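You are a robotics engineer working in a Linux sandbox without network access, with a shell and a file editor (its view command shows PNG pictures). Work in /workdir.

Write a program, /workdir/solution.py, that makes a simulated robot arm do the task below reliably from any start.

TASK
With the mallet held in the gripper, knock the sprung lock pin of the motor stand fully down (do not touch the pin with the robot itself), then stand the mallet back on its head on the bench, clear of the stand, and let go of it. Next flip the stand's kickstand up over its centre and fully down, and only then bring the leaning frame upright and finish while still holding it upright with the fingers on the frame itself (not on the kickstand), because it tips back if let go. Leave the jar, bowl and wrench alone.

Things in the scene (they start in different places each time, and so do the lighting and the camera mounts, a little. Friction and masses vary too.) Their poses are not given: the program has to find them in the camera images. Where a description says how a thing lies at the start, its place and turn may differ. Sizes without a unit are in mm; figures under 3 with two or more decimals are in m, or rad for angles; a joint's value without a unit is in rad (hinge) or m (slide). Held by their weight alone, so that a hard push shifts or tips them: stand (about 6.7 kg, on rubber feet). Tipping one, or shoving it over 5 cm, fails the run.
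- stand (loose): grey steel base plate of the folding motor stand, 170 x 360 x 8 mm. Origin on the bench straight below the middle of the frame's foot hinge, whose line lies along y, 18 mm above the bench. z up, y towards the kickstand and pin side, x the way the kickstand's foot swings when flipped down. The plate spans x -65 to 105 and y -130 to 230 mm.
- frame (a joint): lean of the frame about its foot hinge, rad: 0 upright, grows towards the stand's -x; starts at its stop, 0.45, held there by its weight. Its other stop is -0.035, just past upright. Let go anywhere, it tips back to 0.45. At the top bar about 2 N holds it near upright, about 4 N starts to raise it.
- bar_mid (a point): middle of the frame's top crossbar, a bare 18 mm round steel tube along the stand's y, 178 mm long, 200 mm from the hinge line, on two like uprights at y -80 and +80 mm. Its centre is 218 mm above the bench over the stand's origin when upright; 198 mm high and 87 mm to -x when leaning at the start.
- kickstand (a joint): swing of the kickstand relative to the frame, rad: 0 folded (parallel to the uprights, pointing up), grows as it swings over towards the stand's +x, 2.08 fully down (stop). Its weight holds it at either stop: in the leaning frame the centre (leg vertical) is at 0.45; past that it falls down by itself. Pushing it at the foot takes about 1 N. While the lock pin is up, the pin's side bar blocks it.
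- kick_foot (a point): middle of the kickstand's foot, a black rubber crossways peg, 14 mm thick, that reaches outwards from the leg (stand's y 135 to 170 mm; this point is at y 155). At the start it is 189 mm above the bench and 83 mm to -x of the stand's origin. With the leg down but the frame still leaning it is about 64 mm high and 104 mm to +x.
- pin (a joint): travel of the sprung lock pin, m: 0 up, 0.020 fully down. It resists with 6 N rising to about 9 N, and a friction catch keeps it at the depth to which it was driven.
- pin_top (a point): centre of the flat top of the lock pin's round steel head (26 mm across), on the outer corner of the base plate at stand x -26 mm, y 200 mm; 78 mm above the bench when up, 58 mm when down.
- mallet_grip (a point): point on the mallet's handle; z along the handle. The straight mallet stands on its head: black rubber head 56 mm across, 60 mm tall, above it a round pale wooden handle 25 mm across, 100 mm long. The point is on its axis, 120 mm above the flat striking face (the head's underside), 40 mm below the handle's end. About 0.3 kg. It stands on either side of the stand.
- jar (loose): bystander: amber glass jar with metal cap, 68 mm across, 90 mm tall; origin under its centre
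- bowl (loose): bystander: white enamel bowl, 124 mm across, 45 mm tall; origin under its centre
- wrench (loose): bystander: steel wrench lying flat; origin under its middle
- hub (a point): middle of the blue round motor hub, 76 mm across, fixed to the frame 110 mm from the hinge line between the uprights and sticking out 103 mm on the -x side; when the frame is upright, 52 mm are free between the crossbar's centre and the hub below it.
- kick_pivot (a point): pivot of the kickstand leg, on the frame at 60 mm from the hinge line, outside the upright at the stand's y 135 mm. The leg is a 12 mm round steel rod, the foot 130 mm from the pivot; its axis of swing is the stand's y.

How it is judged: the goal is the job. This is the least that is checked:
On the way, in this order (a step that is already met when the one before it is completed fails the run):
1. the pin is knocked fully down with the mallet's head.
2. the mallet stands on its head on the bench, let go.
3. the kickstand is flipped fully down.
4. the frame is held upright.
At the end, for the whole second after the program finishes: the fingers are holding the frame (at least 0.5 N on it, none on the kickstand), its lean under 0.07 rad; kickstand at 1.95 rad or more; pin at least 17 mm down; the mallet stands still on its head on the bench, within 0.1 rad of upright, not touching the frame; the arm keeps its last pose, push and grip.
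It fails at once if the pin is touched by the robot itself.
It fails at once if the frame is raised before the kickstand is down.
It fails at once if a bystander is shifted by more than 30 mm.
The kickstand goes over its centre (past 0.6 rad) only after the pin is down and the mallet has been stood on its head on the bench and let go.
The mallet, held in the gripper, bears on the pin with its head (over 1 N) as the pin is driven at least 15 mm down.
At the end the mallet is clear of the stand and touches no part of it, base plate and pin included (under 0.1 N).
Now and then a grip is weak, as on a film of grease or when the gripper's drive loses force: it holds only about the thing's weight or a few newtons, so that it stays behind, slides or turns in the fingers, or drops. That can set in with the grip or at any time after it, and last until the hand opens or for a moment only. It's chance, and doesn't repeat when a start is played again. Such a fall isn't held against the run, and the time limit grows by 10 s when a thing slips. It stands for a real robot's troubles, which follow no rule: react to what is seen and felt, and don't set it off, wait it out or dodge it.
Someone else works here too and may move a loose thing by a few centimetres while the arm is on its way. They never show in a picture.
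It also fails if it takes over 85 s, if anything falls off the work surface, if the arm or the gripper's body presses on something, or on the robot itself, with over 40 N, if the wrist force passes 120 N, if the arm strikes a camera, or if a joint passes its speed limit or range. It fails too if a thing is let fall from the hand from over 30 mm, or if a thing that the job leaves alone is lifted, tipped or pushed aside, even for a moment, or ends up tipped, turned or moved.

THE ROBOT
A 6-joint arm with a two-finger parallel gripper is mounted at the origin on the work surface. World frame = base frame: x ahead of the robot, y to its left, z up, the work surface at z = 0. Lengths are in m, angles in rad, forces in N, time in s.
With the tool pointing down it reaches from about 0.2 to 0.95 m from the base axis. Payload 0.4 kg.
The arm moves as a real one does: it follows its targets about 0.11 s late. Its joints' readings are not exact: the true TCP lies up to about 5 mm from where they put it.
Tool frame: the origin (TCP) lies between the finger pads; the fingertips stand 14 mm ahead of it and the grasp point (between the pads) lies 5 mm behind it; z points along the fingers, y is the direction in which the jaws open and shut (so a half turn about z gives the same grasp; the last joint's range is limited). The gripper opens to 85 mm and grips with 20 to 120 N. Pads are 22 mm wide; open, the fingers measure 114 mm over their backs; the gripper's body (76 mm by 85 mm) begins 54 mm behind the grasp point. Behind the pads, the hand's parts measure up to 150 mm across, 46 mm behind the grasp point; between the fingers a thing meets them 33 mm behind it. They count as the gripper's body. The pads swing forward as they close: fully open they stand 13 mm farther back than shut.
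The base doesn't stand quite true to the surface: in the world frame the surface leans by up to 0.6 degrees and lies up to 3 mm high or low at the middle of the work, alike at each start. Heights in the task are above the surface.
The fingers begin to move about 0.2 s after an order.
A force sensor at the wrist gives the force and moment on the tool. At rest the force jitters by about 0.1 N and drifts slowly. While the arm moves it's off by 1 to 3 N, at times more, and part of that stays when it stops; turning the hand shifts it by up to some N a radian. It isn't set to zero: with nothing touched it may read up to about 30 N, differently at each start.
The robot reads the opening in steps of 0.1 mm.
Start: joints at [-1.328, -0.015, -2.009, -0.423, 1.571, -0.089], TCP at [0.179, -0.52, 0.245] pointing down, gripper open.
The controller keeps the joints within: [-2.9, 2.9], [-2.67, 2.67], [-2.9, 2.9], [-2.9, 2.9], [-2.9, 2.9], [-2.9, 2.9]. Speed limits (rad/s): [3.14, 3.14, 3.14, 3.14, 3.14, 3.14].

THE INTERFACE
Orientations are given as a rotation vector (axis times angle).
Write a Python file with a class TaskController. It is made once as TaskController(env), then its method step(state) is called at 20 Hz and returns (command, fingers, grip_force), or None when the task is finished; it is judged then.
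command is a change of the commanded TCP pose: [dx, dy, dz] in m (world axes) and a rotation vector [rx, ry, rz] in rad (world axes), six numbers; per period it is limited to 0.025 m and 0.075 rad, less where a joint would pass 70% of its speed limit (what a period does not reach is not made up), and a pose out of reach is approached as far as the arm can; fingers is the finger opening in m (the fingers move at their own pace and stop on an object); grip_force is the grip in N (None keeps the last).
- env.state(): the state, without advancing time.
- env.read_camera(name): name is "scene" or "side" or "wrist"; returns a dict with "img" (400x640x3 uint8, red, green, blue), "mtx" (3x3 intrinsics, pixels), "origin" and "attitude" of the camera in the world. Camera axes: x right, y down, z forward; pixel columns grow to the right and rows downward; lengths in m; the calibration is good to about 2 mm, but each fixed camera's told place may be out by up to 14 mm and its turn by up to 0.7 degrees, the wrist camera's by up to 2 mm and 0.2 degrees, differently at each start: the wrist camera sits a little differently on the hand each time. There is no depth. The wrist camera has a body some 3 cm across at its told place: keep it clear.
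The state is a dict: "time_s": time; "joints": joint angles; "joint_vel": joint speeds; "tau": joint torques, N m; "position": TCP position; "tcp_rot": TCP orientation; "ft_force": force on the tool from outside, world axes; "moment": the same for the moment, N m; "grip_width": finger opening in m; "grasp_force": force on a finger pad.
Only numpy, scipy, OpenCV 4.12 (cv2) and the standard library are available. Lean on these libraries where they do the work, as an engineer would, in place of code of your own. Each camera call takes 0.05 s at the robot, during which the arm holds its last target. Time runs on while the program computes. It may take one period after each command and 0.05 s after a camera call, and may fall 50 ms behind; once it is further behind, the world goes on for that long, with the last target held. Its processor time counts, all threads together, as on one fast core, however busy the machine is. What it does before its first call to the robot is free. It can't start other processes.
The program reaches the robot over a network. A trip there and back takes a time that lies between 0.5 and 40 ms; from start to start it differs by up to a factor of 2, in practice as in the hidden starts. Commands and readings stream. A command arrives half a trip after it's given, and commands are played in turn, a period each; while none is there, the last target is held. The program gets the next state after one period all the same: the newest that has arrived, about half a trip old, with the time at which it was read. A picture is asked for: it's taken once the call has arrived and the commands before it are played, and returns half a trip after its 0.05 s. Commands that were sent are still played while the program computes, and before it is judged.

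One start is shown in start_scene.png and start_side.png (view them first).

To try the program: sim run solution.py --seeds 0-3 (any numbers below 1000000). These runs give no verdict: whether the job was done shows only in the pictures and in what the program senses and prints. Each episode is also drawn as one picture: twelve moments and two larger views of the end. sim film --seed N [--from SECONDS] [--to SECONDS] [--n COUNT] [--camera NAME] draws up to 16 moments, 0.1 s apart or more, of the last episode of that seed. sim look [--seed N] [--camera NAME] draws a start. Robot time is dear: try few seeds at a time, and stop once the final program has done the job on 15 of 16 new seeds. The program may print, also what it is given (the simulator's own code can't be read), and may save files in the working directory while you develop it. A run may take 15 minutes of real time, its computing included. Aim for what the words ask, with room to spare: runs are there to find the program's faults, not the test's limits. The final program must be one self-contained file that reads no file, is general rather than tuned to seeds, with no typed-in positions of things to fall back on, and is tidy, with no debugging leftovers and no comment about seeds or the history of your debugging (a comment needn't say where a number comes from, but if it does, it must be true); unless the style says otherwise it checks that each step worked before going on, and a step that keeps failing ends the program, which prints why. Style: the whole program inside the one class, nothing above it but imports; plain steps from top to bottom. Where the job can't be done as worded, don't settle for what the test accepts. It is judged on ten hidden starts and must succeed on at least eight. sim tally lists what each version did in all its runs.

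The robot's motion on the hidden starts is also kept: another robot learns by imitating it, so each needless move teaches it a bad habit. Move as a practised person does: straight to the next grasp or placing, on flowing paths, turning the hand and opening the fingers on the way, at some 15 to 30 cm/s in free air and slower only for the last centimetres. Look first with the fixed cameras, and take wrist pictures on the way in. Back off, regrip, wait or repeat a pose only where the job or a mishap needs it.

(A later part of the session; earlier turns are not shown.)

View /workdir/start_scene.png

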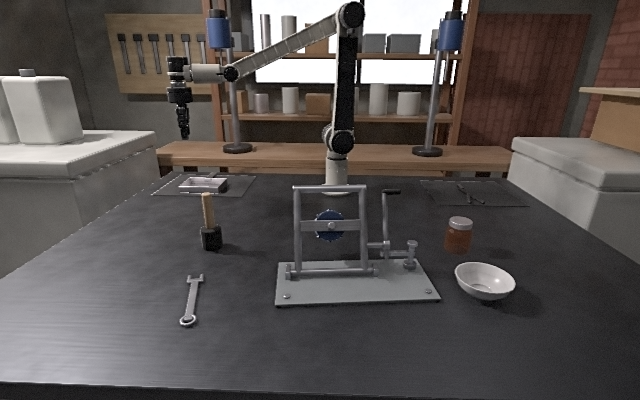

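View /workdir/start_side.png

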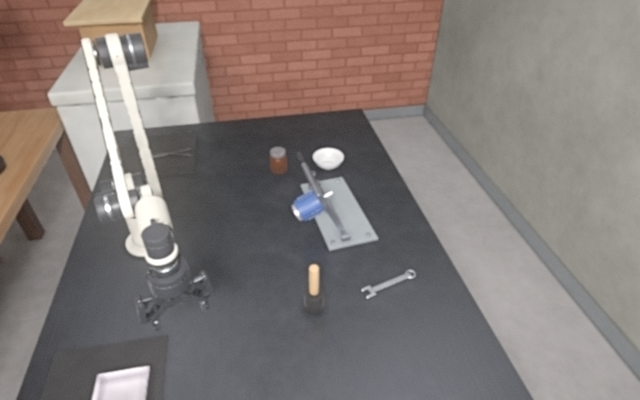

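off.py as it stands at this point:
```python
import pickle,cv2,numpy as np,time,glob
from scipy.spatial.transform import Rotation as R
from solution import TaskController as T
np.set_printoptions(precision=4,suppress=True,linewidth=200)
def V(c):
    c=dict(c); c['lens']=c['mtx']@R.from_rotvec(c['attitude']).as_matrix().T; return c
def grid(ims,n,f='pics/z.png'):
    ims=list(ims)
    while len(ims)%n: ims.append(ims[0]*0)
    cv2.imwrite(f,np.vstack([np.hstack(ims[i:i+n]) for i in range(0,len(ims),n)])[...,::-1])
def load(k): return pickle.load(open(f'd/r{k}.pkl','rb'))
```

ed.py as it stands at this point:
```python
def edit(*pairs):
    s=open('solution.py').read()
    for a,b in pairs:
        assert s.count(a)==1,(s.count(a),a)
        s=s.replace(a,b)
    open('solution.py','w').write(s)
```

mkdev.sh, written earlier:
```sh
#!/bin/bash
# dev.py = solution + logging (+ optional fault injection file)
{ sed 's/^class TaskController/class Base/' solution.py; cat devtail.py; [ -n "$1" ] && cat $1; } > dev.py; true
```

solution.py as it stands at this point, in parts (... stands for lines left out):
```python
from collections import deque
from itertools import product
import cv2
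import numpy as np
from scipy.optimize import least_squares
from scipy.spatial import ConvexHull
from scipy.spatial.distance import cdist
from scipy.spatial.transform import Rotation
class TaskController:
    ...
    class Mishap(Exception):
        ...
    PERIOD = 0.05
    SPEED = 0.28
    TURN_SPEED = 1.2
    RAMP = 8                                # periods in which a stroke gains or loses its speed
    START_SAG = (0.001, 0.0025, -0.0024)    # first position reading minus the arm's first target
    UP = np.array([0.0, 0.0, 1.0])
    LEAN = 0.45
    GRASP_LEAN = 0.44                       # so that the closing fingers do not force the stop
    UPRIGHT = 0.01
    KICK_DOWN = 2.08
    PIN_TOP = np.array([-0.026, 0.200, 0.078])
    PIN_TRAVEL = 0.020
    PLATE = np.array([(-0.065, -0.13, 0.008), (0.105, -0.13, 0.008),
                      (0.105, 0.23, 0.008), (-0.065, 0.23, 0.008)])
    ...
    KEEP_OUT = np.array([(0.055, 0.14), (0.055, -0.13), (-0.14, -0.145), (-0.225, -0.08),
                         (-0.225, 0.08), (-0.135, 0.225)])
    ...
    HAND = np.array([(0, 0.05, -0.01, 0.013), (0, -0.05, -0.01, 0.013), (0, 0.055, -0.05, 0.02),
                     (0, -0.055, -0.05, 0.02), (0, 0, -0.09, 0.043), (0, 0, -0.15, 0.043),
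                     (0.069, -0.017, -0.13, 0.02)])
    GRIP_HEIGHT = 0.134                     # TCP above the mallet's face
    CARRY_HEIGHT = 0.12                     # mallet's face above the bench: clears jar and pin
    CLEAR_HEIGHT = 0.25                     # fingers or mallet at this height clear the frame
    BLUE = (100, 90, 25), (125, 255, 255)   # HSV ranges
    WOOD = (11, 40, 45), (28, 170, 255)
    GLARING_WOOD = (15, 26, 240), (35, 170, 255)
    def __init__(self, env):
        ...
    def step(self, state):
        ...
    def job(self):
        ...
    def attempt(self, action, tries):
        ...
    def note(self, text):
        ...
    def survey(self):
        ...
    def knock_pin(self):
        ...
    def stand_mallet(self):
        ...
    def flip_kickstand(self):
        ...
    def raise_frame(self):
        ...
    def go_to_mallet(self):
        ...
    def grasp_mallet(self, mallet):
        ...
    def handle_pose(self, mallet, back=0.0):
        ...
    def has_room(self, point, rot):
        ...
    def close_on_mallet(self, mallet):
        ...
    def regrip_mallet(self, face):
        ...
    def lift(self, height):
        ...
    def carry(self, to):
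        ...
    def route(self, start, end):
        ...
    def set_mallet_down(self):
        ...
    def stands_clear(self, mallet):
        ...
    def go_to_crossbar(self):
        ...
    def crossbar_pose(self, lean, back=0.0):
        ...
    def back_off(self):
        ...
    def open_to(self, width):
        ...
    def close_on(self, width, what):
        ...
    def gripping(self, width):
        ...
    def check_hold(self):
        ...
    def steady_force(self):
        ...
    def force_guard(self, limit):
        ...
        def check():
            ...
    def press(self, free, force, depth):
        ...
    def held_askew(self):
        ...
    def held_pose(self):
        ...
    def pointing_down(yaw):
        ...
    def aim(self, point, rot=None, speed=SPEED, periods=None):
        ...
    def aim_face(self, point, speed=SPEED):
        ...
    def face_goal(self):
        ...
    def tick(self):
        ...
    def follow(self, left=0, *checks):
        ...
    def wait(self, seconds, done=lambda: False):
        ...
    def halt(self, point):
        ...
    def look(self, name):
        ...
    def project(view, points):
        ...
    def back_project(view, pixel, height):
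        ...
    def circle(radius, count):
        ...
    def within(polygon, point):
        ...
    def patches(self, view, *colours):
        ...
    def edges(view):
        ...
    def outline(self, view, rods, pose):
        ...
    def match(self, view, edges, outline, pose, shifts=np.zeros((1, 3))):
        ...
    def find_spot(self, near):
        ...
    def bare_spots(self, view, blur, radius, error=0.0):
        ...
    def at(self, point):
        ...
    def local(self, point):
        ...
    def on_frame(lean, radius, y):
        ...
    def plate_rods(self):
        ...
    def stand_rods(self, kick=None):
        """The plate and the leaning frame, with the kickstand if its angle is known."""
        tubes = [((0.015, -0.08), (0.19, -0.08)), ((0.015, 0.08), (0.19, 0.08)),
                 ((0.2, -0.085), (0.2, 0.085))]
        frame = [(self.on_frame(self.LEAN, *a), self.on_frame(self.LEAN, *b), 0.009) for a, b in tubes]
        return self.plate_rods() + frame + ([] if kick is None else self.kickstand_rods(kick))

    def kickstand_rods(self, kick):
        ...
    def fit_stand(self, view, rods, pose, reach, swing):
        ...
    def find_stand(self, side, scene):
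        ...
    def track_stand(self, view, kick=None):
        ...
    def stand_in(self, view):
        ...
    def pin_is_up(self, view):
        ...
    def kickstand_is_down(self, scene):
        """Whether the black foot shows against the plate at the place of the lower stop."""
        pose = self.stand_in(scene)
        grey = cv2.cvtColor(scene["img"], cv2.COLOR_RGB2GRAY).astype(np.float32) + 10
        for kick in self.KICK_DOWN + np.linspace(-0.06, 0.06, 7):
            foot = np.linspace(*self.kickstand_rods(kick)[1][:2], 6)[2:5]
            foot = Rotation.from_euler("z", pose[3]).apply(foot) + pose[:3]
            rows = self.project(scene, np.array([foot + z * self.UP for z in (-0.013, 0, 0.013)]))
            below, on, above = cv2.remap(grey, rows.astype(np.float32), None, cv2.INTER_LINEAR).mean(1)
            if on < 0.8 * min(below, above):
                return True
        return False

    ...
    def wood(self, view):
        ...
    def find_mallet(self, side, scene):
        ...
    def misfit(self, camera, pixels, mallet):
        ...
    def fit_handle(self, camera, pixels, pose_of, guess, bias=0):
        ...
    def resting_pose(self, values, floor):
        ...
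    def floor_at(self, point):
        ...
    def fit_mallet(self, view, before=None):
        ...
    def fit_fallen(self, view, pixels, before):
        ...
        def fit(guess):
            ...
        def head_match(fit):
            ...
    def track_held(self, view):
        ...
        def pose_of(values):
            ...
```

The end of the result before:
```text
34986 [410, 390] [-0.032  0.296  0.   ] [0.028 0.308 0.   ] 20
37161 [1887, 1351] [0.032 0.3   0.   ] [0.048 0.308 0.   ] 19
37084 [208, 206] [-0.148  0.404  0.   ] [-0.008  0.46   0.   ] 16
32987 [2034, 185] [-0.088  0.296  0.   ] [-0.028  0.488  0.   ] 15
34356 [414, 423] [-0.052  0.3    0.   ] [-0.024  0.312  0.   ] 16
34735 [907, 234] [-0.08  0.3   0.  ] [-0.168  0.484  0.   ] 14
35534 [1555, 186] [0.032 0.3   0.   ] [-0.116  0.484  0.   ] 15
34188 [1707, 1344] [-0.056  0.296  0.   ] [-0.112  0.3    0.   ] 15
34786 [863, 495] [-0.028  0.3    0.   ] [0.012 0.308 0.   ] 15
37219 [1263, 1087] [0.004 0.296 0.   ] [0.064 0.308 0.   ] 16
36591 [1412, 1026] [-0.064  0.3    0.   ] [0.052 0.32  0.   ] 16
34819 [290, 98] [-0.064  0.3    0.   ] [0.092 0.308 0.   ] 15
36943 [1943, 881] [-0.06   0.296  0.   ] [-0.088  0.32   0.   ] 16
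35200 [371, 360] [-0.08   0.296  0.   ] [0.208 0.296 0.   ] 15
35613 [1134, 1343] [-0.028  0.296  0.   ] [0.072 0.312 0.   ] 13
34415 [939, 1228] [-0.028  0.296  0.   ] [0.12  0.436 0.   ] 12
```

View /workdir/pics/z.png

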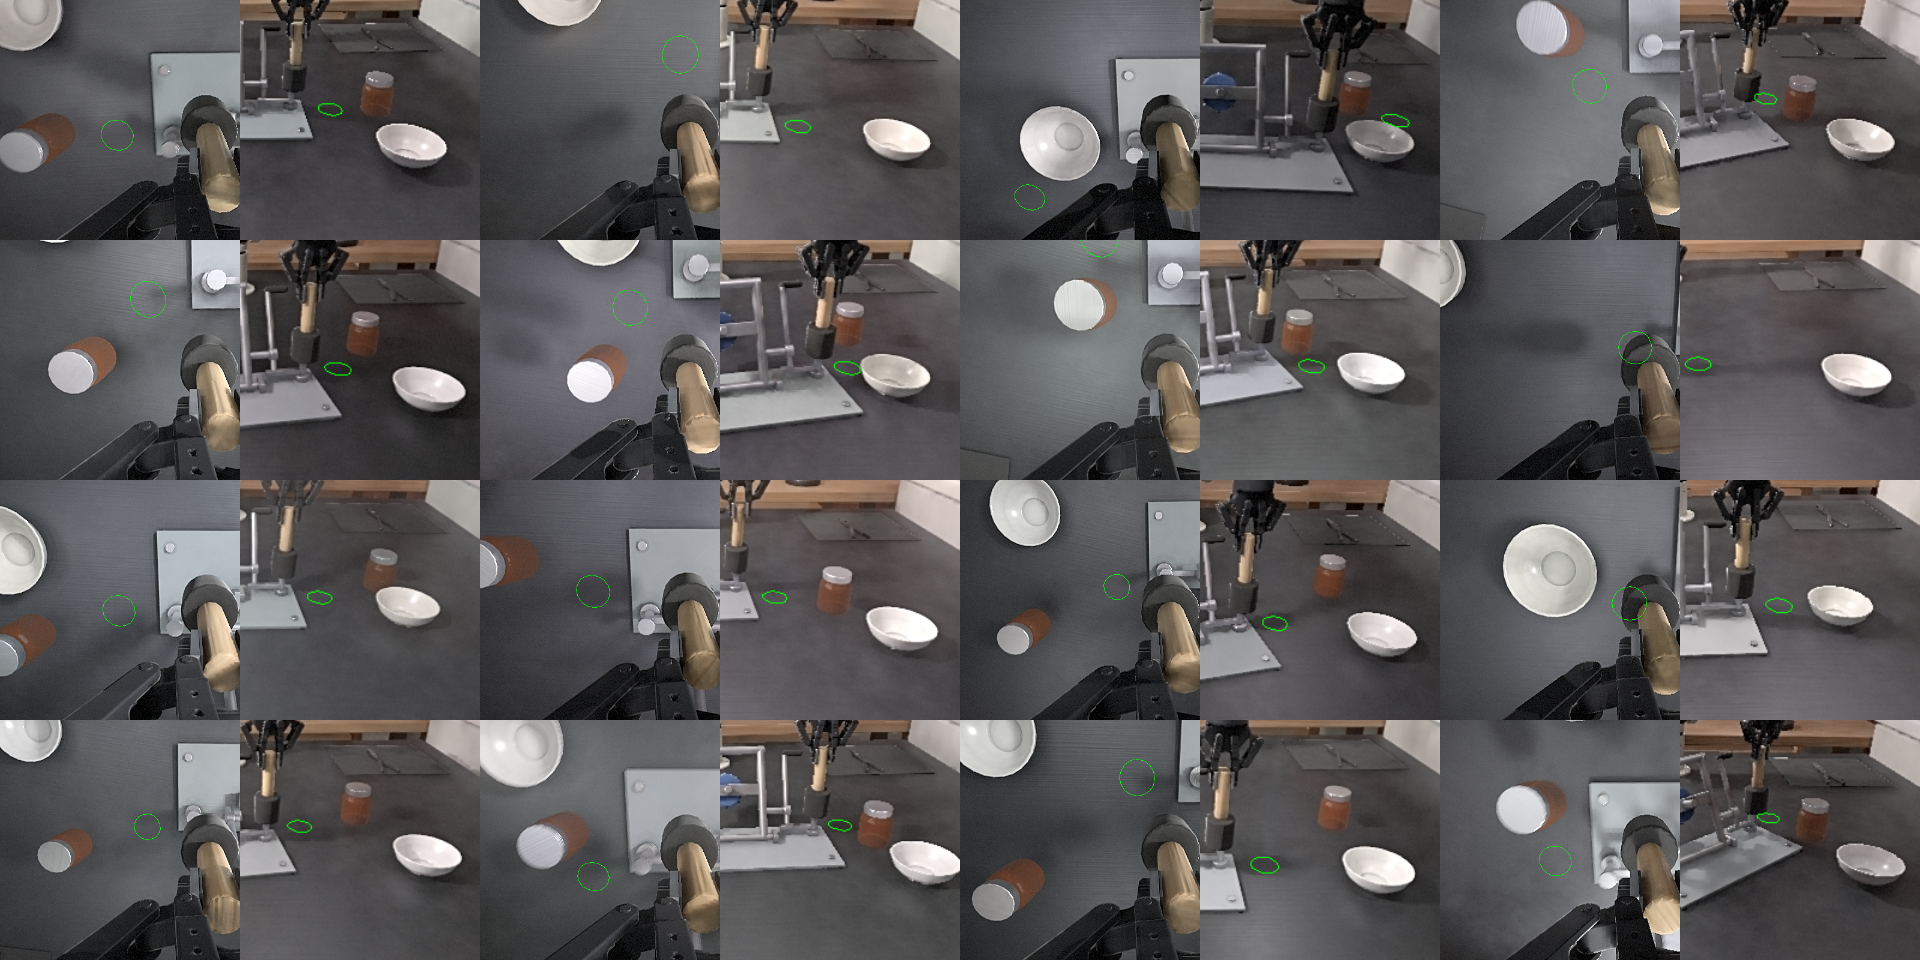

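```bash
cd /workdir; sed -n 1,420p solution.py; wc -l solution.py; awk 'length>102{print FILENAME": "FNR": "length}' solution.py
```

```text
from collections import deque
from itertools import product

import cv2
import numpy as np
from scipy.optimize import least_squares
from scipy.spatial import ConvexHull
from scipy.spatial.distance import cdist
from scipy.spatial.transform import Rotation


class TaskController:
    """Knock the lock pin down, stand the mallet, flip the kickstand, hold the frame upright.

    The job is a generator that yields one command per period. Lengths are in m.
    The stand's pose is (x, y, z, yaw). The mallet's pose is (face, axis): the centre of its
    striking face and the direction from there along the handle.
    """

    class Mishap(Exception):
        """A step did not work; the text says why."""

    PERIOD = 0.05
    SPEED = 0.28
    TURN_SPEED = 1.2
    RAMP = 8                                # periods in which a stroke gains or loses its speed
    START_SAG = (0.001, 0.0025, -0.0024)    # first position reading minus the arm's first target
    UP = np.array([0.0, 0.0, 1.0])

    LEAN = 0.45
    GRASP_LEAN = 0.44                       # so that the closing fingers do not force the stop
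    UPRIGHT = 0.01
    KICK_DOWN = 2.08
    PIN_TOP = np.array([-0.026, 0.200, 0.078])
    PIN_TRAVEL = 0.020
    PLATE = np.array([(-0.065, -0.13, 0.008), (0.105, -0.13, 0.008),
                      (0.105, 0.23, 0.008), (-0.065, 0.23, 0.008)])
    # Outline, in the stand's frame, that a carried mallet's axis stays out of.
    KEEP_OUT = np.array([(0.055, 0.14), (0.055, -0.13), (-0.14, -0.145), (-0.225, -0.08),
                         (-0.225, 0.08), (-0.135, 0.225)])

    # Fingers, knuckles, body and camera as balls (x, y, z, radius) in the tool frame.
    HAND = np.array([(0, 0.05, -0.01, 0.013), (0, -0.05, -0.01, 0.013), (0, 0.055, -0.05, 0.02),
                     (0, -0.055, -0.05, 0.02), (0, 0, -0.09, 0.043), (0, 0, -0.15, 0.043),
                     (0.069, -0.017, -0.13, 0.02)])

    GRIP_HEIGHT = 0.134                     # TCP above the mallet's face
    CARRY_HEIGHT = 0.12                     # mallet's face above the bench: clears jar and pin
    CLEAR_HEIGHT = 0.25                     # fingers or mallet at this height clear the frame

    BLUE = (100, 90, 25), (125, 255, 255)   # HSV ranges
    WOOD = (11, 40, 45), (28, 170, 255)
    GLARING_WOOD = (15, 26, 240), (35, 170, 255)

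    def __init__(self, env):
        self.env = env
        self.state = None
        self.forces = deque(maxlen=9)
        self.fingers, self.grip = 0.085, 70.0
        self.goal = self.goal_rot = None    # where the strokes under way end
        self.sent = self.sent_rot = None    # the target that the arm has been given
        self.strokes = []
        self.stand = None
        self.handle = None                  # rough place of the mallet's handle
        self.held = None                    # the mallet's pose in the tool frame, while gripped
        self.at_grasp = None                # wrist camera, mallet and misfit when it was gripped
        self.pin_depth = 0.0
        self.pin_views = []                 # wrist pictures from the pin; they show the bench by it
        self.script = self.job()

    def step(self, state):
        self.state = state
        self.forces.append(state["ft_force"])
        try:
            return next(self.script), self.fingers, self.grip
        except StopIteration:
            print("Done: pin down, mallet standing, kickstand down, frame held upright.")
        except self.Mishap as why:
            print(f"Stopped: {why}.")
        return None

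    # ---------------------------------------------------------------- the job

    def job(self):
        tool_x = Rotation.from_rotvec(self.state["tcp_rot"]).apply([1, 0, 0])
        self.sent = self.goal = self.state["position"] - self.START_SAG
        self.sent_rot = self.goal_rot = self.pointing_down(np.arctan2(tool_x[1], tool_x[0]))
        yield from self.attempt(self.survey, 3)
        yield from self.attempt(self.knock_pin, 5)
        yield from self.attempt(self.stand_mallet, 4)
        yield from self.attempt(self.flip_kickstand, 3)
        yield from self.attempt(self.raise_frame, 3)

    def attempt(self, action, tries):
        for left in reversed(range(tries)):
            try:
                return (yield from action())
            except self.Mishap as why:
                if self.strokes:
                    self.halt(self.sent)
                if not left:
                    raise self.Mishap(f"{action.__name__} failed {tries} times; last, {why}")
                self.note(f"{why}; trying again")
            yield from self.back_off()

    def note(self, text):
        print(f"{self.state['time_s']:.1f} s: {text}.")

    def survey(self):
        side, scene = self.look("side"), self.look("scene")
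        self.find_stand(side, scene)
        if not self.find_mallet(side, scene):
            raise self.Mishap("the mallet is not in view")
        yield self.tick()

    def knock_pin(self):
        if self.held is None:
            yield from self.grasp_mallet((yield from self.go_to_mallet()))
        if self.held_askew():               # as after a fall: stand it up and take it anew
            yield from self.grasp_mallet((yield from self.set_mallet_down()))

        yield from self.carry(self.at(self.PIN_TOP))
        view = self.look("wrist")
        self.track_stand(view, kick=0.0)
        self.track_held(view)
        free = self.steady_force()
        bottom = self.at(self.PIN_TOP) - self.PIN_TRAVEL * self.UP
        if np.linalg.norm((self.face_goal() - bottom)[:2]) > 0.012:
            self.aim_face([*bottom[:2], self.face_goal()[2] - 0.01])
            yield from self.follow(self.RAMP, self.check_hold)
        self.aim_face(bottom - 0.003 * self.UP, speed=0.14)
        yield from self.follow(0, self.check_hold, self.force_guard(30))
        yield from self.press(free, 16, 0.04)

        # The pin's spring gives way to 9 N, so what now bears 16 N at this height is its stop.
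        self.pin_views = [view, self.look("wrist")]
        slid = self.track_held(self.pin_views[1])
        face, axis = self.held_pose()
        beside = np.linalg.norm((face - bottom)[:2])
        if abs(face[2] - bottom[2]) > 0.015 or beside > 0.025:
            raise self.Mishap("the mallet did not stop where the pin's travel ends")
        self.pin_depth = self.PIN_TRAVEL
        if slid > 0.005 and axis[2] > 0.997 and beside < 0.007:     # it can stand on the pin unheld
            yield from self.regrip_mallet(np.array([*face[:2], bottom[2]]))

    def stand_mallet(self):
        if self.held is None:
            mallet = yield from self.go_to_mallet()
            if self.stands_clear(mallet):
                return
            yield from self.grasp_mallet(mallet)
        yield from self.set_mallet_down()

    def flip_kickstand(self):
        """Push the foot over the centre with the back of a finger; it falls the rest of the way."""
        start = np.array([-0.13, 0.158, 0.189])
        above = [*start[:2], self.CLEAR_HEIGHT - 0.005]
        self.aim(self.at(above), self.pointing_down(self.stand[3] + np.pi / 2))
        yield from self.wait(0.2)
        self.fingers = 0.0
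        yield from self.follow(self.RAMP)
        view = self.look("wrist")
        moved = self.track_stand(view, kick=0.0)
        if self.pin_is_up(view):
            raise self.Mishap("the pin is seen to be up")
        if moved > 0.012:
            self.aim(self.at(above))
            yield from self.follow(self.RAMP)

        self.aim(self.at(start), speed=0.15)
        yield from self.follow(5, self.force_guard(15))
        self.aim(self.at([0.0, 0.158, 0.195]), speed=0.15)
        yield from self.follow(self.RAMP, self.force_guard(10))
        self.aim(self.at([-0.01, 0.15, self.CLEAR_HEIGHT]))
        yield from self.follow(self.RAMP)

        yield from self.go_to_crossbar()
        for _ in range(3):
            if self.kickstand_is_down(self.look("scene")):
                return
            yield from self.wait(0.4)
        raise self.Mishap("the kickstand is not down")

    def raise_frame(self):
        if np.linalg.norm(self.goal - self.crossbar_pose(self.GRASP_LEAN)[0]) > 0.005:
            yield from self.go_to_crossbar()
        yield from self.close_on(0.018, "the crossbar")
        guard = self.force_guard(25)
        for lean in np.linspace(self.GRASP_LEAN, self.UPRIGHT, 15)[1:]:
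            self.aim(*self.crossbar_pose(lean), periods=1)
            guard()
            yield self.tick()

        for _ in range(3):
            yield from self.follow(0, guard)
            yield from self.wait(0.15)
            plate, _ = self.fit_stand(self.look("wrist"), self.plate_rods(), self.stand, 0.012, 0)
            x, _, z = self.local(self.state["position"] - (plate - self.stand)[:3])
            short = np.arctan2(-x, z - 0.018) - self.UPRIGHT
            if not self.gripping(0.018):
                self.note("the grip on the crossbar gave; gripping it anew")
                yield from self.open_to(min(self.state["grip_width"] + 0.02, 0.085))
                yield from self.close_on(0.018, "the crossbar")
            elif abs(short) > 0.025:
                lean -= short
                self.aim(*self.crossbar_pose(lean), speed=0.05)
            else:
                return
        raise self.Mishap("the frame is not held upright")

    # ---------------------------------------------------------------- handling

    def go_to_mallet(self):
        """Come in above the mallet and return its pose as the wrist camera sees it."""
        self.fingers = 0.085
        above = [*self.handle[:2], max(self.CLEAR_HEIGHT, self.goal[2])]
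        self.aim(above, self.pointing_down(self.stand[3]))
        yield from self.follow(self.RAMP)
        mallet = self.fit_mallet(self.look("wrist"))
        if mallet is None:
            yield from self.wait(0.4)
            mallet = self.fit_mallet(self.look("wrist"))
        if mallet is None:
            raise self.Mishap("the mallet is not below the hand")
        return mallet

    def grasp_mallet(self, mallet):
        """Go down round the handle, following it if it has been moved, and close."""
        for back, speed in ((0.046, 0.16), (0.0, 0.12)):
            for _ in range(4):
                if mallet[1][2] < 0.997 and not self.has_room(*self.handle_pose(mallet)):
                    raise self.Mishap("the fallen mallet is too close to the stand for the hand")
                self.aim(*self.handle_pose(mallet, back), speed=speed)
                yield from self.follow(4, self.force_guard(15))
                before, mallet = mallet, self.fit_mallet(self.look("wrist"), mallet) or mallet
                shift = self.handle_pose(mallet)[0] - self.handle_pose(before)[0]
                if np.linalg.norm(shift) < (0.012 if back else 0.006):
                    break
            else:
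                raise self.Mishap("the mallet does not keep still")
        yield from self.close_on_mallet(mallet)

    def handle_pose(self, mallet, back=0.0):
        """Tool pose for the handle: along it if the mallet stands, slanting if it lies."""
        face, axis = mallet
        if axis[2] > 0.8:
            tilt = Rotation.align_vectors(axis, self.UP)[0]
            return face + (self.GRIP_HEIGHT + back) * axis, tilt * self.pointing_down(self.stand[3])
        point = face + 0.125 * axis
        point[2] = max(point[2], self.floor_at(point) + 0.024)      # fingertips off the floor
        along = axis * np.sign(axis[:2] @ point[:2])
        across = np.cross(self.UP, axis)
        slant = Rotation.from_rotvec(0.6 * across / np.linalg.norm(across))
        rot = slant * self.pointing_down(np.arctan2(along[1], along[0]))
        return point + (1.5 * back - 0.003) * slant.apply(self.UP), rot

    def has_room(self, point, rot):
        """Whether the open hand can come in to a pose without meeting frame, hub, kickstand or pin."""
        hub = self.on_frame(self.LEAN, 0.11, 0)
        behind = -np.array([np.cos(self.LEAN), 0, np.sin(self.LEAN)])
        rods = self.stand_rods(kick=0.0)[len(self.PLATE):] + [
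            (hub + 0.03 * behind, hub + 0.08 * behind, 0.04),
            (self.PIN_TOP * [1, 1, 0], self.PIN_TOP, 0.016)]
        hand = np.vstack([point + rot.apply(self.HAND[:, :3] - back * self.UP) for back in (0, 0.04, 0.08)])
        return all((cdist(hand, self.at(np.linspace(a, b, 12))).min(axis=1)
                    > np.tile(self.HAND[:, 3], 3) + radius).all() for a, b, radius in rods)

    def close_on_mallet(self, mallet):
        self.grip = 70.0 if mallet[1][2] > 0.8 else 100.0
        yield from self.close_on(0.025, "the mallet's handle")
        view = self.look("wrist")
        position, tool = self.state["position"], Rotation.from_rotvec(self.state["tcp_rot"])
        face, axis = tool.inv().apply([mallet[0] - position, mallet[1]]) * [1, 0, 1]
        self.held = face, axis / np.linalg.norm(axis)
        camera = {"origin": tool.inv().apply(view["origin"] - position),
                  "lens": view["lens"] @ tool.as_matrix()}
        wood = self.wood(view)
        self.at_grasp = (camera, self.held, self.misfit(camera, wood[0], self.held)) if wood else None

    def regrip_mallet(self, face):
        """Loosen the fingers round the standing mallet and close them again."""
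        self.note("the mallet slides in the fingers; gripping it anew")
        self.held, self.handle = None, face + 0.11 * self.UP
        yield from self.open_to(0.045)
        self.aim(*self.handle_pose((face, self.UP)), speed=0.1)
        yield from self.follow(4)
        yield from self.close_on_mallet((face, self.UP))

    def lift(self, height):
        """Raise the mallet's face to a height. A grip that gives at lift-off is taken anew."""
        for tries_left in (2, 1, 0):
            start, (rest, axis) = self.state["position"], self.held_pose()
            standing = axis[2] > 0.997 and rest[2] < self.floor_at(rest) + 0.008
            self.aim(self.goal + (height - self.face_goal()[2]) * self.UP)
            if not (standing and tries_left):
                break
            yield from self.wait(0.6, lambda: self.state["position"][2] > start[2] + 0.008)
            if self.state["grasp_force"] > 0.85 * self.grip:
                break
            self.halt(self.state["position"])
            self.aim(start, speed=0.1)
            yield from self.follow(0, self.check_hold)
            yield from self.regrip_mallet(rest)
        yield from self.follow(self.RAMP, self.check_hold)

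    def carry(self, to):
        """Lift the mallet and take it to above a point: round the frame, or failing that over it."""
        way = self.route(self.face_goal(), to)
        height = self.CARRY_HEIGHT if way else self.CLEAR_HEIGHT
        yield from self.lift(height)
        for point in way or [to]:
            self.aim_face([*point[:2], height])
            yield from self.follow(self.RAMP - 1, self.check_hold)
        if not way:
            self.aim_face([*to[:2], self.CARRY_HEIGHT + 0.06], speed=0.18)
            yield from self.follow(self.RAMP - 2, self.check_hold)

    def route(self, start, end):
        """Points of the shortest way round the frame; none if an end is within its outline."""
        points = np.vstack([self.local(start)[:2], self.local(end)[:2], self.KEEP_OUT])
        if not any(self.within(self.KEEP_OUT, point) for point in np.linspace(*points[:2], 60)):
            return [end]
        ring = ConvexHull(points).vertices.tolist()
        if 0 not in ring or 1 not in ring:
            return []
        ways = []
        for order in (ring, ring[::-1]):
            order = np.roll(order, -order.index(0)).tolist()
            ways.append(points[order[:order.index(1) + 1]])
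        way = min(ways, key=lambda way: np.linalg.norm(np.diff(way, axis=0), axis=1).sum())
        return [self.at([*point, 0]) for point in way[1:]]

    def set_mallet_down(self):
        """Stand the mallet on the nearest bare bench and let go. Returns its pose."""
        spot = self.find_spot(self.face_goal())
        yield from self.carry(spot)
        self.track_held(self.look("wrist"))
        free = self.steady_force()
        self.aim_face(spot + 0.003 * self.UP, speed=0.18)
        yield from self.follow(0, self.check_hold, self.force_guard(20))
        yield from self.press(free, 2.5, 0.035)
        face, axis = self.held_pose()
        if face[2] > 0.018:
            raise self.Mishap("the mallet met something above the bench")

        askew = self.held_askew()
        self.held, self.handle = None, face + 0.11 * axis
        self.goal = self.goal + 0.002 * self.UP
        yield from self.open_to(0.06)
        self.aim(self.goal - 0.1 * self.goal_rot.apply(self.UP), speed=0.22)
        yield from self.follow(self.RAMP - 2)
        mallet = None if askew else self.fit_mallet(self.look("wrist"))
        if mallet is None:
            mallet = yield from self.go_to_mallet()
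        if not self.stands_clear(mallet):
            raise self.Mishap("the mallet does not stand clear of the stand")
        return mallet

    def stands_clear(self, mallet):
        face, axis = mallet
        x, y, z = self.local(face)
        return axis[2] > 0.995 and z < 0.004 and not (-0.22 < x < 0.17 and -0.175 < y < 0.275)

    def go_to_crossbar(self):
        """Bring the open fingers down round the crossbar."""
        self.fingers, self.grip = 0.06, 40.0
        self.aim(*self.crossbar_pose(self.LEAN, 0.06))
        yield from self.follow(self.RAMP)
        if self.track_stand(self.look("wrist")) > 0.012:
            self.aim(*self.crossbar_pose(self.LEAN, 0.06))
            yield from self.follow(self.RAMP)
        self.aim(*self.crossbar_pose(self.GRASP_LEAN), speed=0.15)
        yield from self.follow(1, self.force_guard(15))

    def crossbar_pose(self, lean, back=0.0):
        """Tool pose that holds the crossbar from above, in line with the frame."""
        tilt = Rotation.from_euler("yz", [-lean, self.stand[3]])
        return self.at(self.on_frame(lean, 0.195 + back, 0)), tilt * self.pointing_down(np.pi / 2)

    def back_off(self):
        """After a mishap: draw back, let things settle and, if the hand is empty, look afresh."""
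        if self.held is None:
            yield from self.open_to(0.085)
            self.aim(self.goal - 0.04 * self.goal_rot.apply(self.UP), speed=0.2)
            yield from self.follow(self.RAMP)
            self.aim([*self.goal[:2], np.clip(self.goal[2], 0.28, 0.32)])
        else:
            self.aim(self.goal + 0.03 * self.UP, speed=0.2)
        yield from self.follow()
        yield from self.wait(0.2)
        if self.held is None and self.handle is not None:
            self.find_mallet(self.look("side"), self.look("scene"))

    # ---------------------------------------------------------------- fingers and feel

    def open_to(self, width):
        """Open the fingers, waiting only until they have let go."""
        self.fingers = width
        loose = min(self.state["grip_width"] + 0.012, width - 0.003)
        yield from self.wait(1.5, lambda: self.state["grip_width"] > loose)

    def close_on(self, width, what):
        self.fingers = 0.0
        yield from self.wait(1.3, lambda: self.gripping(width) or self.state["grip_width"] < 0.008)
        if not self.gripping(width):
            raise self.Mishap(f"the fingers have no firm grip on {what}")

    def gripping(self, width):
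        """The reading is some mm less than the thing's width, as the fingers flex."""
        return (width - 0.008 < self.state["grip_width"] < width + 0.005
                and self.state["grasp_force"] > 0.5 * self.grip)

    def check_hold(self):
        if self.state["grip_width"] < 0.016:
            self.held, self.handle = None, self.held_pose()[0] * [1, 1, 0]
            raise self.Mishap("the mallet slipped out of the fingers")

    def steady_force(self):
        return np.median(self.forces, axis=0)

828 solution.py
solution.py: 258: 103
solution.py: 264: 108
solution.py: 633: 103
solution.py: 703: 103
```

```bash
cd /workdir; cat > t13.py <<'E'
from off import *
t=T(None)
def foot(c,pose,sl):
    grey=cv2.cvtColor(c['img'],cv2.COLOR_RGB2GRAY).astype(np.float32)+10;o=[]
    for k in 2.08+np.linspace(-.06,.06,7):
        f=np.linspace(*t.kickstand_rods(k)[1][:2],6)[sl];f=R.from_euler('z',pose[3]).apply(f)+pose[:3]
        rows=t.project(c,np.array([f+z*t.UP for z in(-.013,0,.013)]));b,on,a=cv2.remap(grey,rows.astype(np.float32),None,1).mean(1);o.append(on/min(a,b))
    return '%.2f'%min(o)
for f in sorted(glob.glob('d/r*.pkl')):
    log,pics=pickle.load(open(f,'rb'))
    ps=[p for p in pics if p[3]=='flip_kickstand']
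    if len(ps)<2: continue
    t.stand=ps[-1][4];c=V(ps[-1][1]);p=t.stand_in(c);c0=V(pics[1][1]);p0=t.stand_in(c0)
    w=V(ps[0][1]);t.stand=ps[0][4];_,m=t.fit_stand(w,t.stand_rods(0.),t.stand,.048,.08);t.track_stand(w,0.)
    rim=t.PIN_TOP+t.circle(.013,16);ol=t.outline(w,[(rim[i-1],rim[i],0) for i in range(16)],t.stand)
    ud=[t.match(w,t.edges(w),ol,t.stand,t.circle(.001,6)-d*t.UP).max() for d in(0,.02)]
    print(f,'yaw %.2f'%t.stand[3],'down',foot(c,p,np.s_[2:5]),foot(c,p,np.s_[0:3]),'folded',foot(c0,p0,np.s_[2:5]),foot(c0,p0,np.s_[0:3]),'pin up/down %.2f %.2f'%tuple(ud),'track %.2f'%m)
E
python3 t13.py; grep -c "def " solution.py; grep "def " solution.py | sort | uniq -d
```

```text
d/r32987.pkl yaw 0.33 down 0.14 0.21 folded 1.14 1.05 pin up/down 0.02 0.67 track 0.24
d/r33289.pkl yaw -0.13 down 0.19 0.21 folded 1.02 1.01 pin up/down 0.00 0.57 track 0.33
d/r34188.pkl yaw 0.01 down 0.19 0.16 folded 1.00 1.03 pin up/down 0.03 0.57 track 0.39
d/r34356.pkl yaw 0.16 down 0.35 0.30 folded 1.00 1.00 pin up/down 0.02 0.59 track 0.28
d/r34415.pkl yaw 0.66 down 0.21 0.24 folded 0.92 0.88 pin up/down 0.21 0.55 track 0.19
d/r34735.pkl yaw 0.18 down 0.21 0.55 folded 1.08 1.11 pin up/down 0.00 0.00 track 0.33
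d/r34786.pkl yaw 0.05 down 0.44 0.43 folded 1.01 1.01 pin up/down 0.08 0.55 track 0.32
d/r34819.pkl yaw 0.07 down 0.16 0.13 folded 1.02 1.02 pin up/down 0.23 0.62 track 0.27
d/r34986.pkl yaw -0.03 down 0.19 0.19 folded 1.00 0.96 pin up/down -0.00 0.47 track 0.27
d/r35200.pkl yaw 0.04 down 0.38 0.46 folded 1.03 1.01 pin up/down 0.08 0.52 track 0.22
d/r35534.pkl yaw 0.26 down 0.17 0.18 folded 1.06 1.02 pin up/down -0.01 0.62 track 0.29
d/r35613.pkl yaw 0.01 down 0.24 0.13 folded 1.01 1.01 pin up/down 0.16 0.57 track 0.30
d/r35924.pkl yaw 0.07 down 0.32 0.37 folded 1.03 1.07 pin up/down -0.01 0.55 track 0.35
d/r36591.pkl yaw 0.25 down 0.44 0.50 folded 1.00 1.00 pin up/down 0.08 0.61 track 0.29
d/r36943.pkl yaw 0.14 down 0.22 0.21 folded 1.00 1.02 pin up/down 0.04 0.58 track 0.37
d/r37084.pkl yaw -0.00 down 0.18 0.23 folded 1.02 1.03 pin up/down 0.04 0.48 track 0.26
d/r37161.pkl yaw 0.01 down 0.25 0.27 folded 1.01 1.01 pin up/down 0.18 0.57 track 0.31
d/r37219.pkl yaw 0.04 down 0.30 0.27 folded 1.02 1.01 pin up/down 0.08 0.59 track 0.34
77
```

```bash
cd /workdir; python3 - <<'E'
from ed import edit
edit(
("[:2], 6)[2:5]","[:2], 6)[1:4]"),("if on < 0.8 * min","if on < 0.75 * min"),
("# The pin's spring gives way to 9 N, so what now bears 16 N at this height is its stop.","# The pin resists with about 9 N at most, so what bears 16 N at this height is its stop."),
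('"""Whether the open hand can come in to a pose without meeting frame, hub, kickstand or pin."""','"""Whether the open hand can come in to a pose clear of frame, hub, kickstand and pin."""'),
('''        hand = np.vstack([point + rot.apply(self.HAND[:, :3] - back * self.UP) for back in (0, 0.04, 0.08)])
''','''        hand = np.vstack([point + rot.apply(self.HAND[:, :3] - back * self.UP)
                          for back in (0, 0.04, 0.08)])
'''),
('''        frame = [(self.on_frame(self.LEAN, *a), self.on_frame(self.LEAN, *b), 0.009) for a, b in tubes]
''','''        frame = [(self.on_frame(self.LEAN, *a), self.on_frame(self.LEAN, *b), 0.009)
                 for a, b in tubes]
'''),
('''            below, on, above = cv2.remap(grey, rows.astype(np.float32), None, cv2.INTER_LINEAR).mean(1)
''','''            shades = cv2.remap(grey, rows.astype(np.float32), None, cv2.INTER_LINEAR)
            below, on, above = shades.mean(axis=1)
'''),
)
E
cat > inj_bar.py <<'E'
    fk=0
    _step=step
    def step(s,st):
        if s.phase().startswith('raise_frame/follow') and s.fk==0: s.fk=1
        if s.fk==1:
            if s.fingers>0: s.fk=2
            else: st=dict(st,grasp_force=3.)
        return s._step(st)
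    def job(s):
        yield from super().job()
        yield from s.wait(.5)
        for n in('side','scene'):
            v=s.look(n);best=[]
            pose=s.fit_stand(v,s.plate_rods(),s.stand,.042,.04)[0];e=cv2.GaussianBlur(s.edges(v),(0,0),.5)
            for a in np.arange(-.1,.2,.005):
                rods=[(s.on_frame(a,.03,y),s.on_frame(a,.19,y),.009) for y in(-.08,.08)]
                best.append((s.match(v,e,s.outline(v,rods,pose),pose)[0],a))
            print(n,'lean',np.round(max(best),3),'grasp',s.state['grasp_force'])
E
./mkdev.sh inj_bar.py; sim run dev.py --seeds 117,135
```

```text
seed 117: ran (19.21 s, 0.1 s of it while the program computed)
  peaks (forces smoothed over 0.04 s; joint_speed as a share of its limit): {'wrist_N': 17.15, 'joint_speed': 0.39}; upsets: ['mallet was moved 29 mm at 1.3 s']
  printed:
      mallet 1.4 (array([-0.187, -0.216,  0.   ]), array([0., 0., 1.]))
      mallet 2.1 (array([-0.186, -0.213,  0.   ]), array([0., 0., 1.]))
      mallet 2.7 (array([-0.184, -0.213,  0.   ]), array([0., 0., 1.]))
      track 3.0 mm
      held 7.4917 0.0028 [[0.0009, -0.0, 0.1345], [0.001, -0.0, -1.0]]
      held 8.475 0.0025 [[0.0009, -0.0, 0.1345], [0.001, -0.0, -1.0]]
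      mallet 10.9 (array([0.025, 0.304, 0.   ]), array([0., 0., 1.]))
      track 3.4 mm
      track 1.7 mm
    side lean [0.193 0.005] grasp 40.67401885986328
    scene lean [0.486 0.015] grasp 40.67401885986328
    Done: pin down, mallet standing, kickstand down, frame held upright.
    LOG 35843
seed 135: ran (18.83 s, 0.11 s of it while the program computed)
  peaks (forces smoothed over 0.04 s; joint_speed as a share of its limit): {'wrist_N': 20.39, 'joint_speed': 0.47}
  printed:
      mallet 1.9 (array([-0.111, -0.282,  0.   ]), array([0., 0., 1.]))
      mallet 2.6 (array([-0.108, -0.282,  0.   ]), array([0., 0., 1.]))
      mallet 3.2 (array([-0.107, -0.282,  0.   ]), array([0., 0., 1.]))
      track 11.3 mm
      mallet 10.6 (array([-0.053,  0.297,  0.   ]), array([0., 0., 1.]))
      track 1.1 mm
      track 1.5 mm
    side lean [0.317 0.   ] grasp 40.265777707099915
    scene lean [ 0.321 -0.025] grasp 40.265777707099915
    Done: pin down, mallet standing, kickstand down, frame held upright.
    LOG 33995
seed 117 drawn, picture: /workdir/pics/film_39_117.png
seed 135 drawn, picture: /workdir/pics/film_39_135.png
2 run
```

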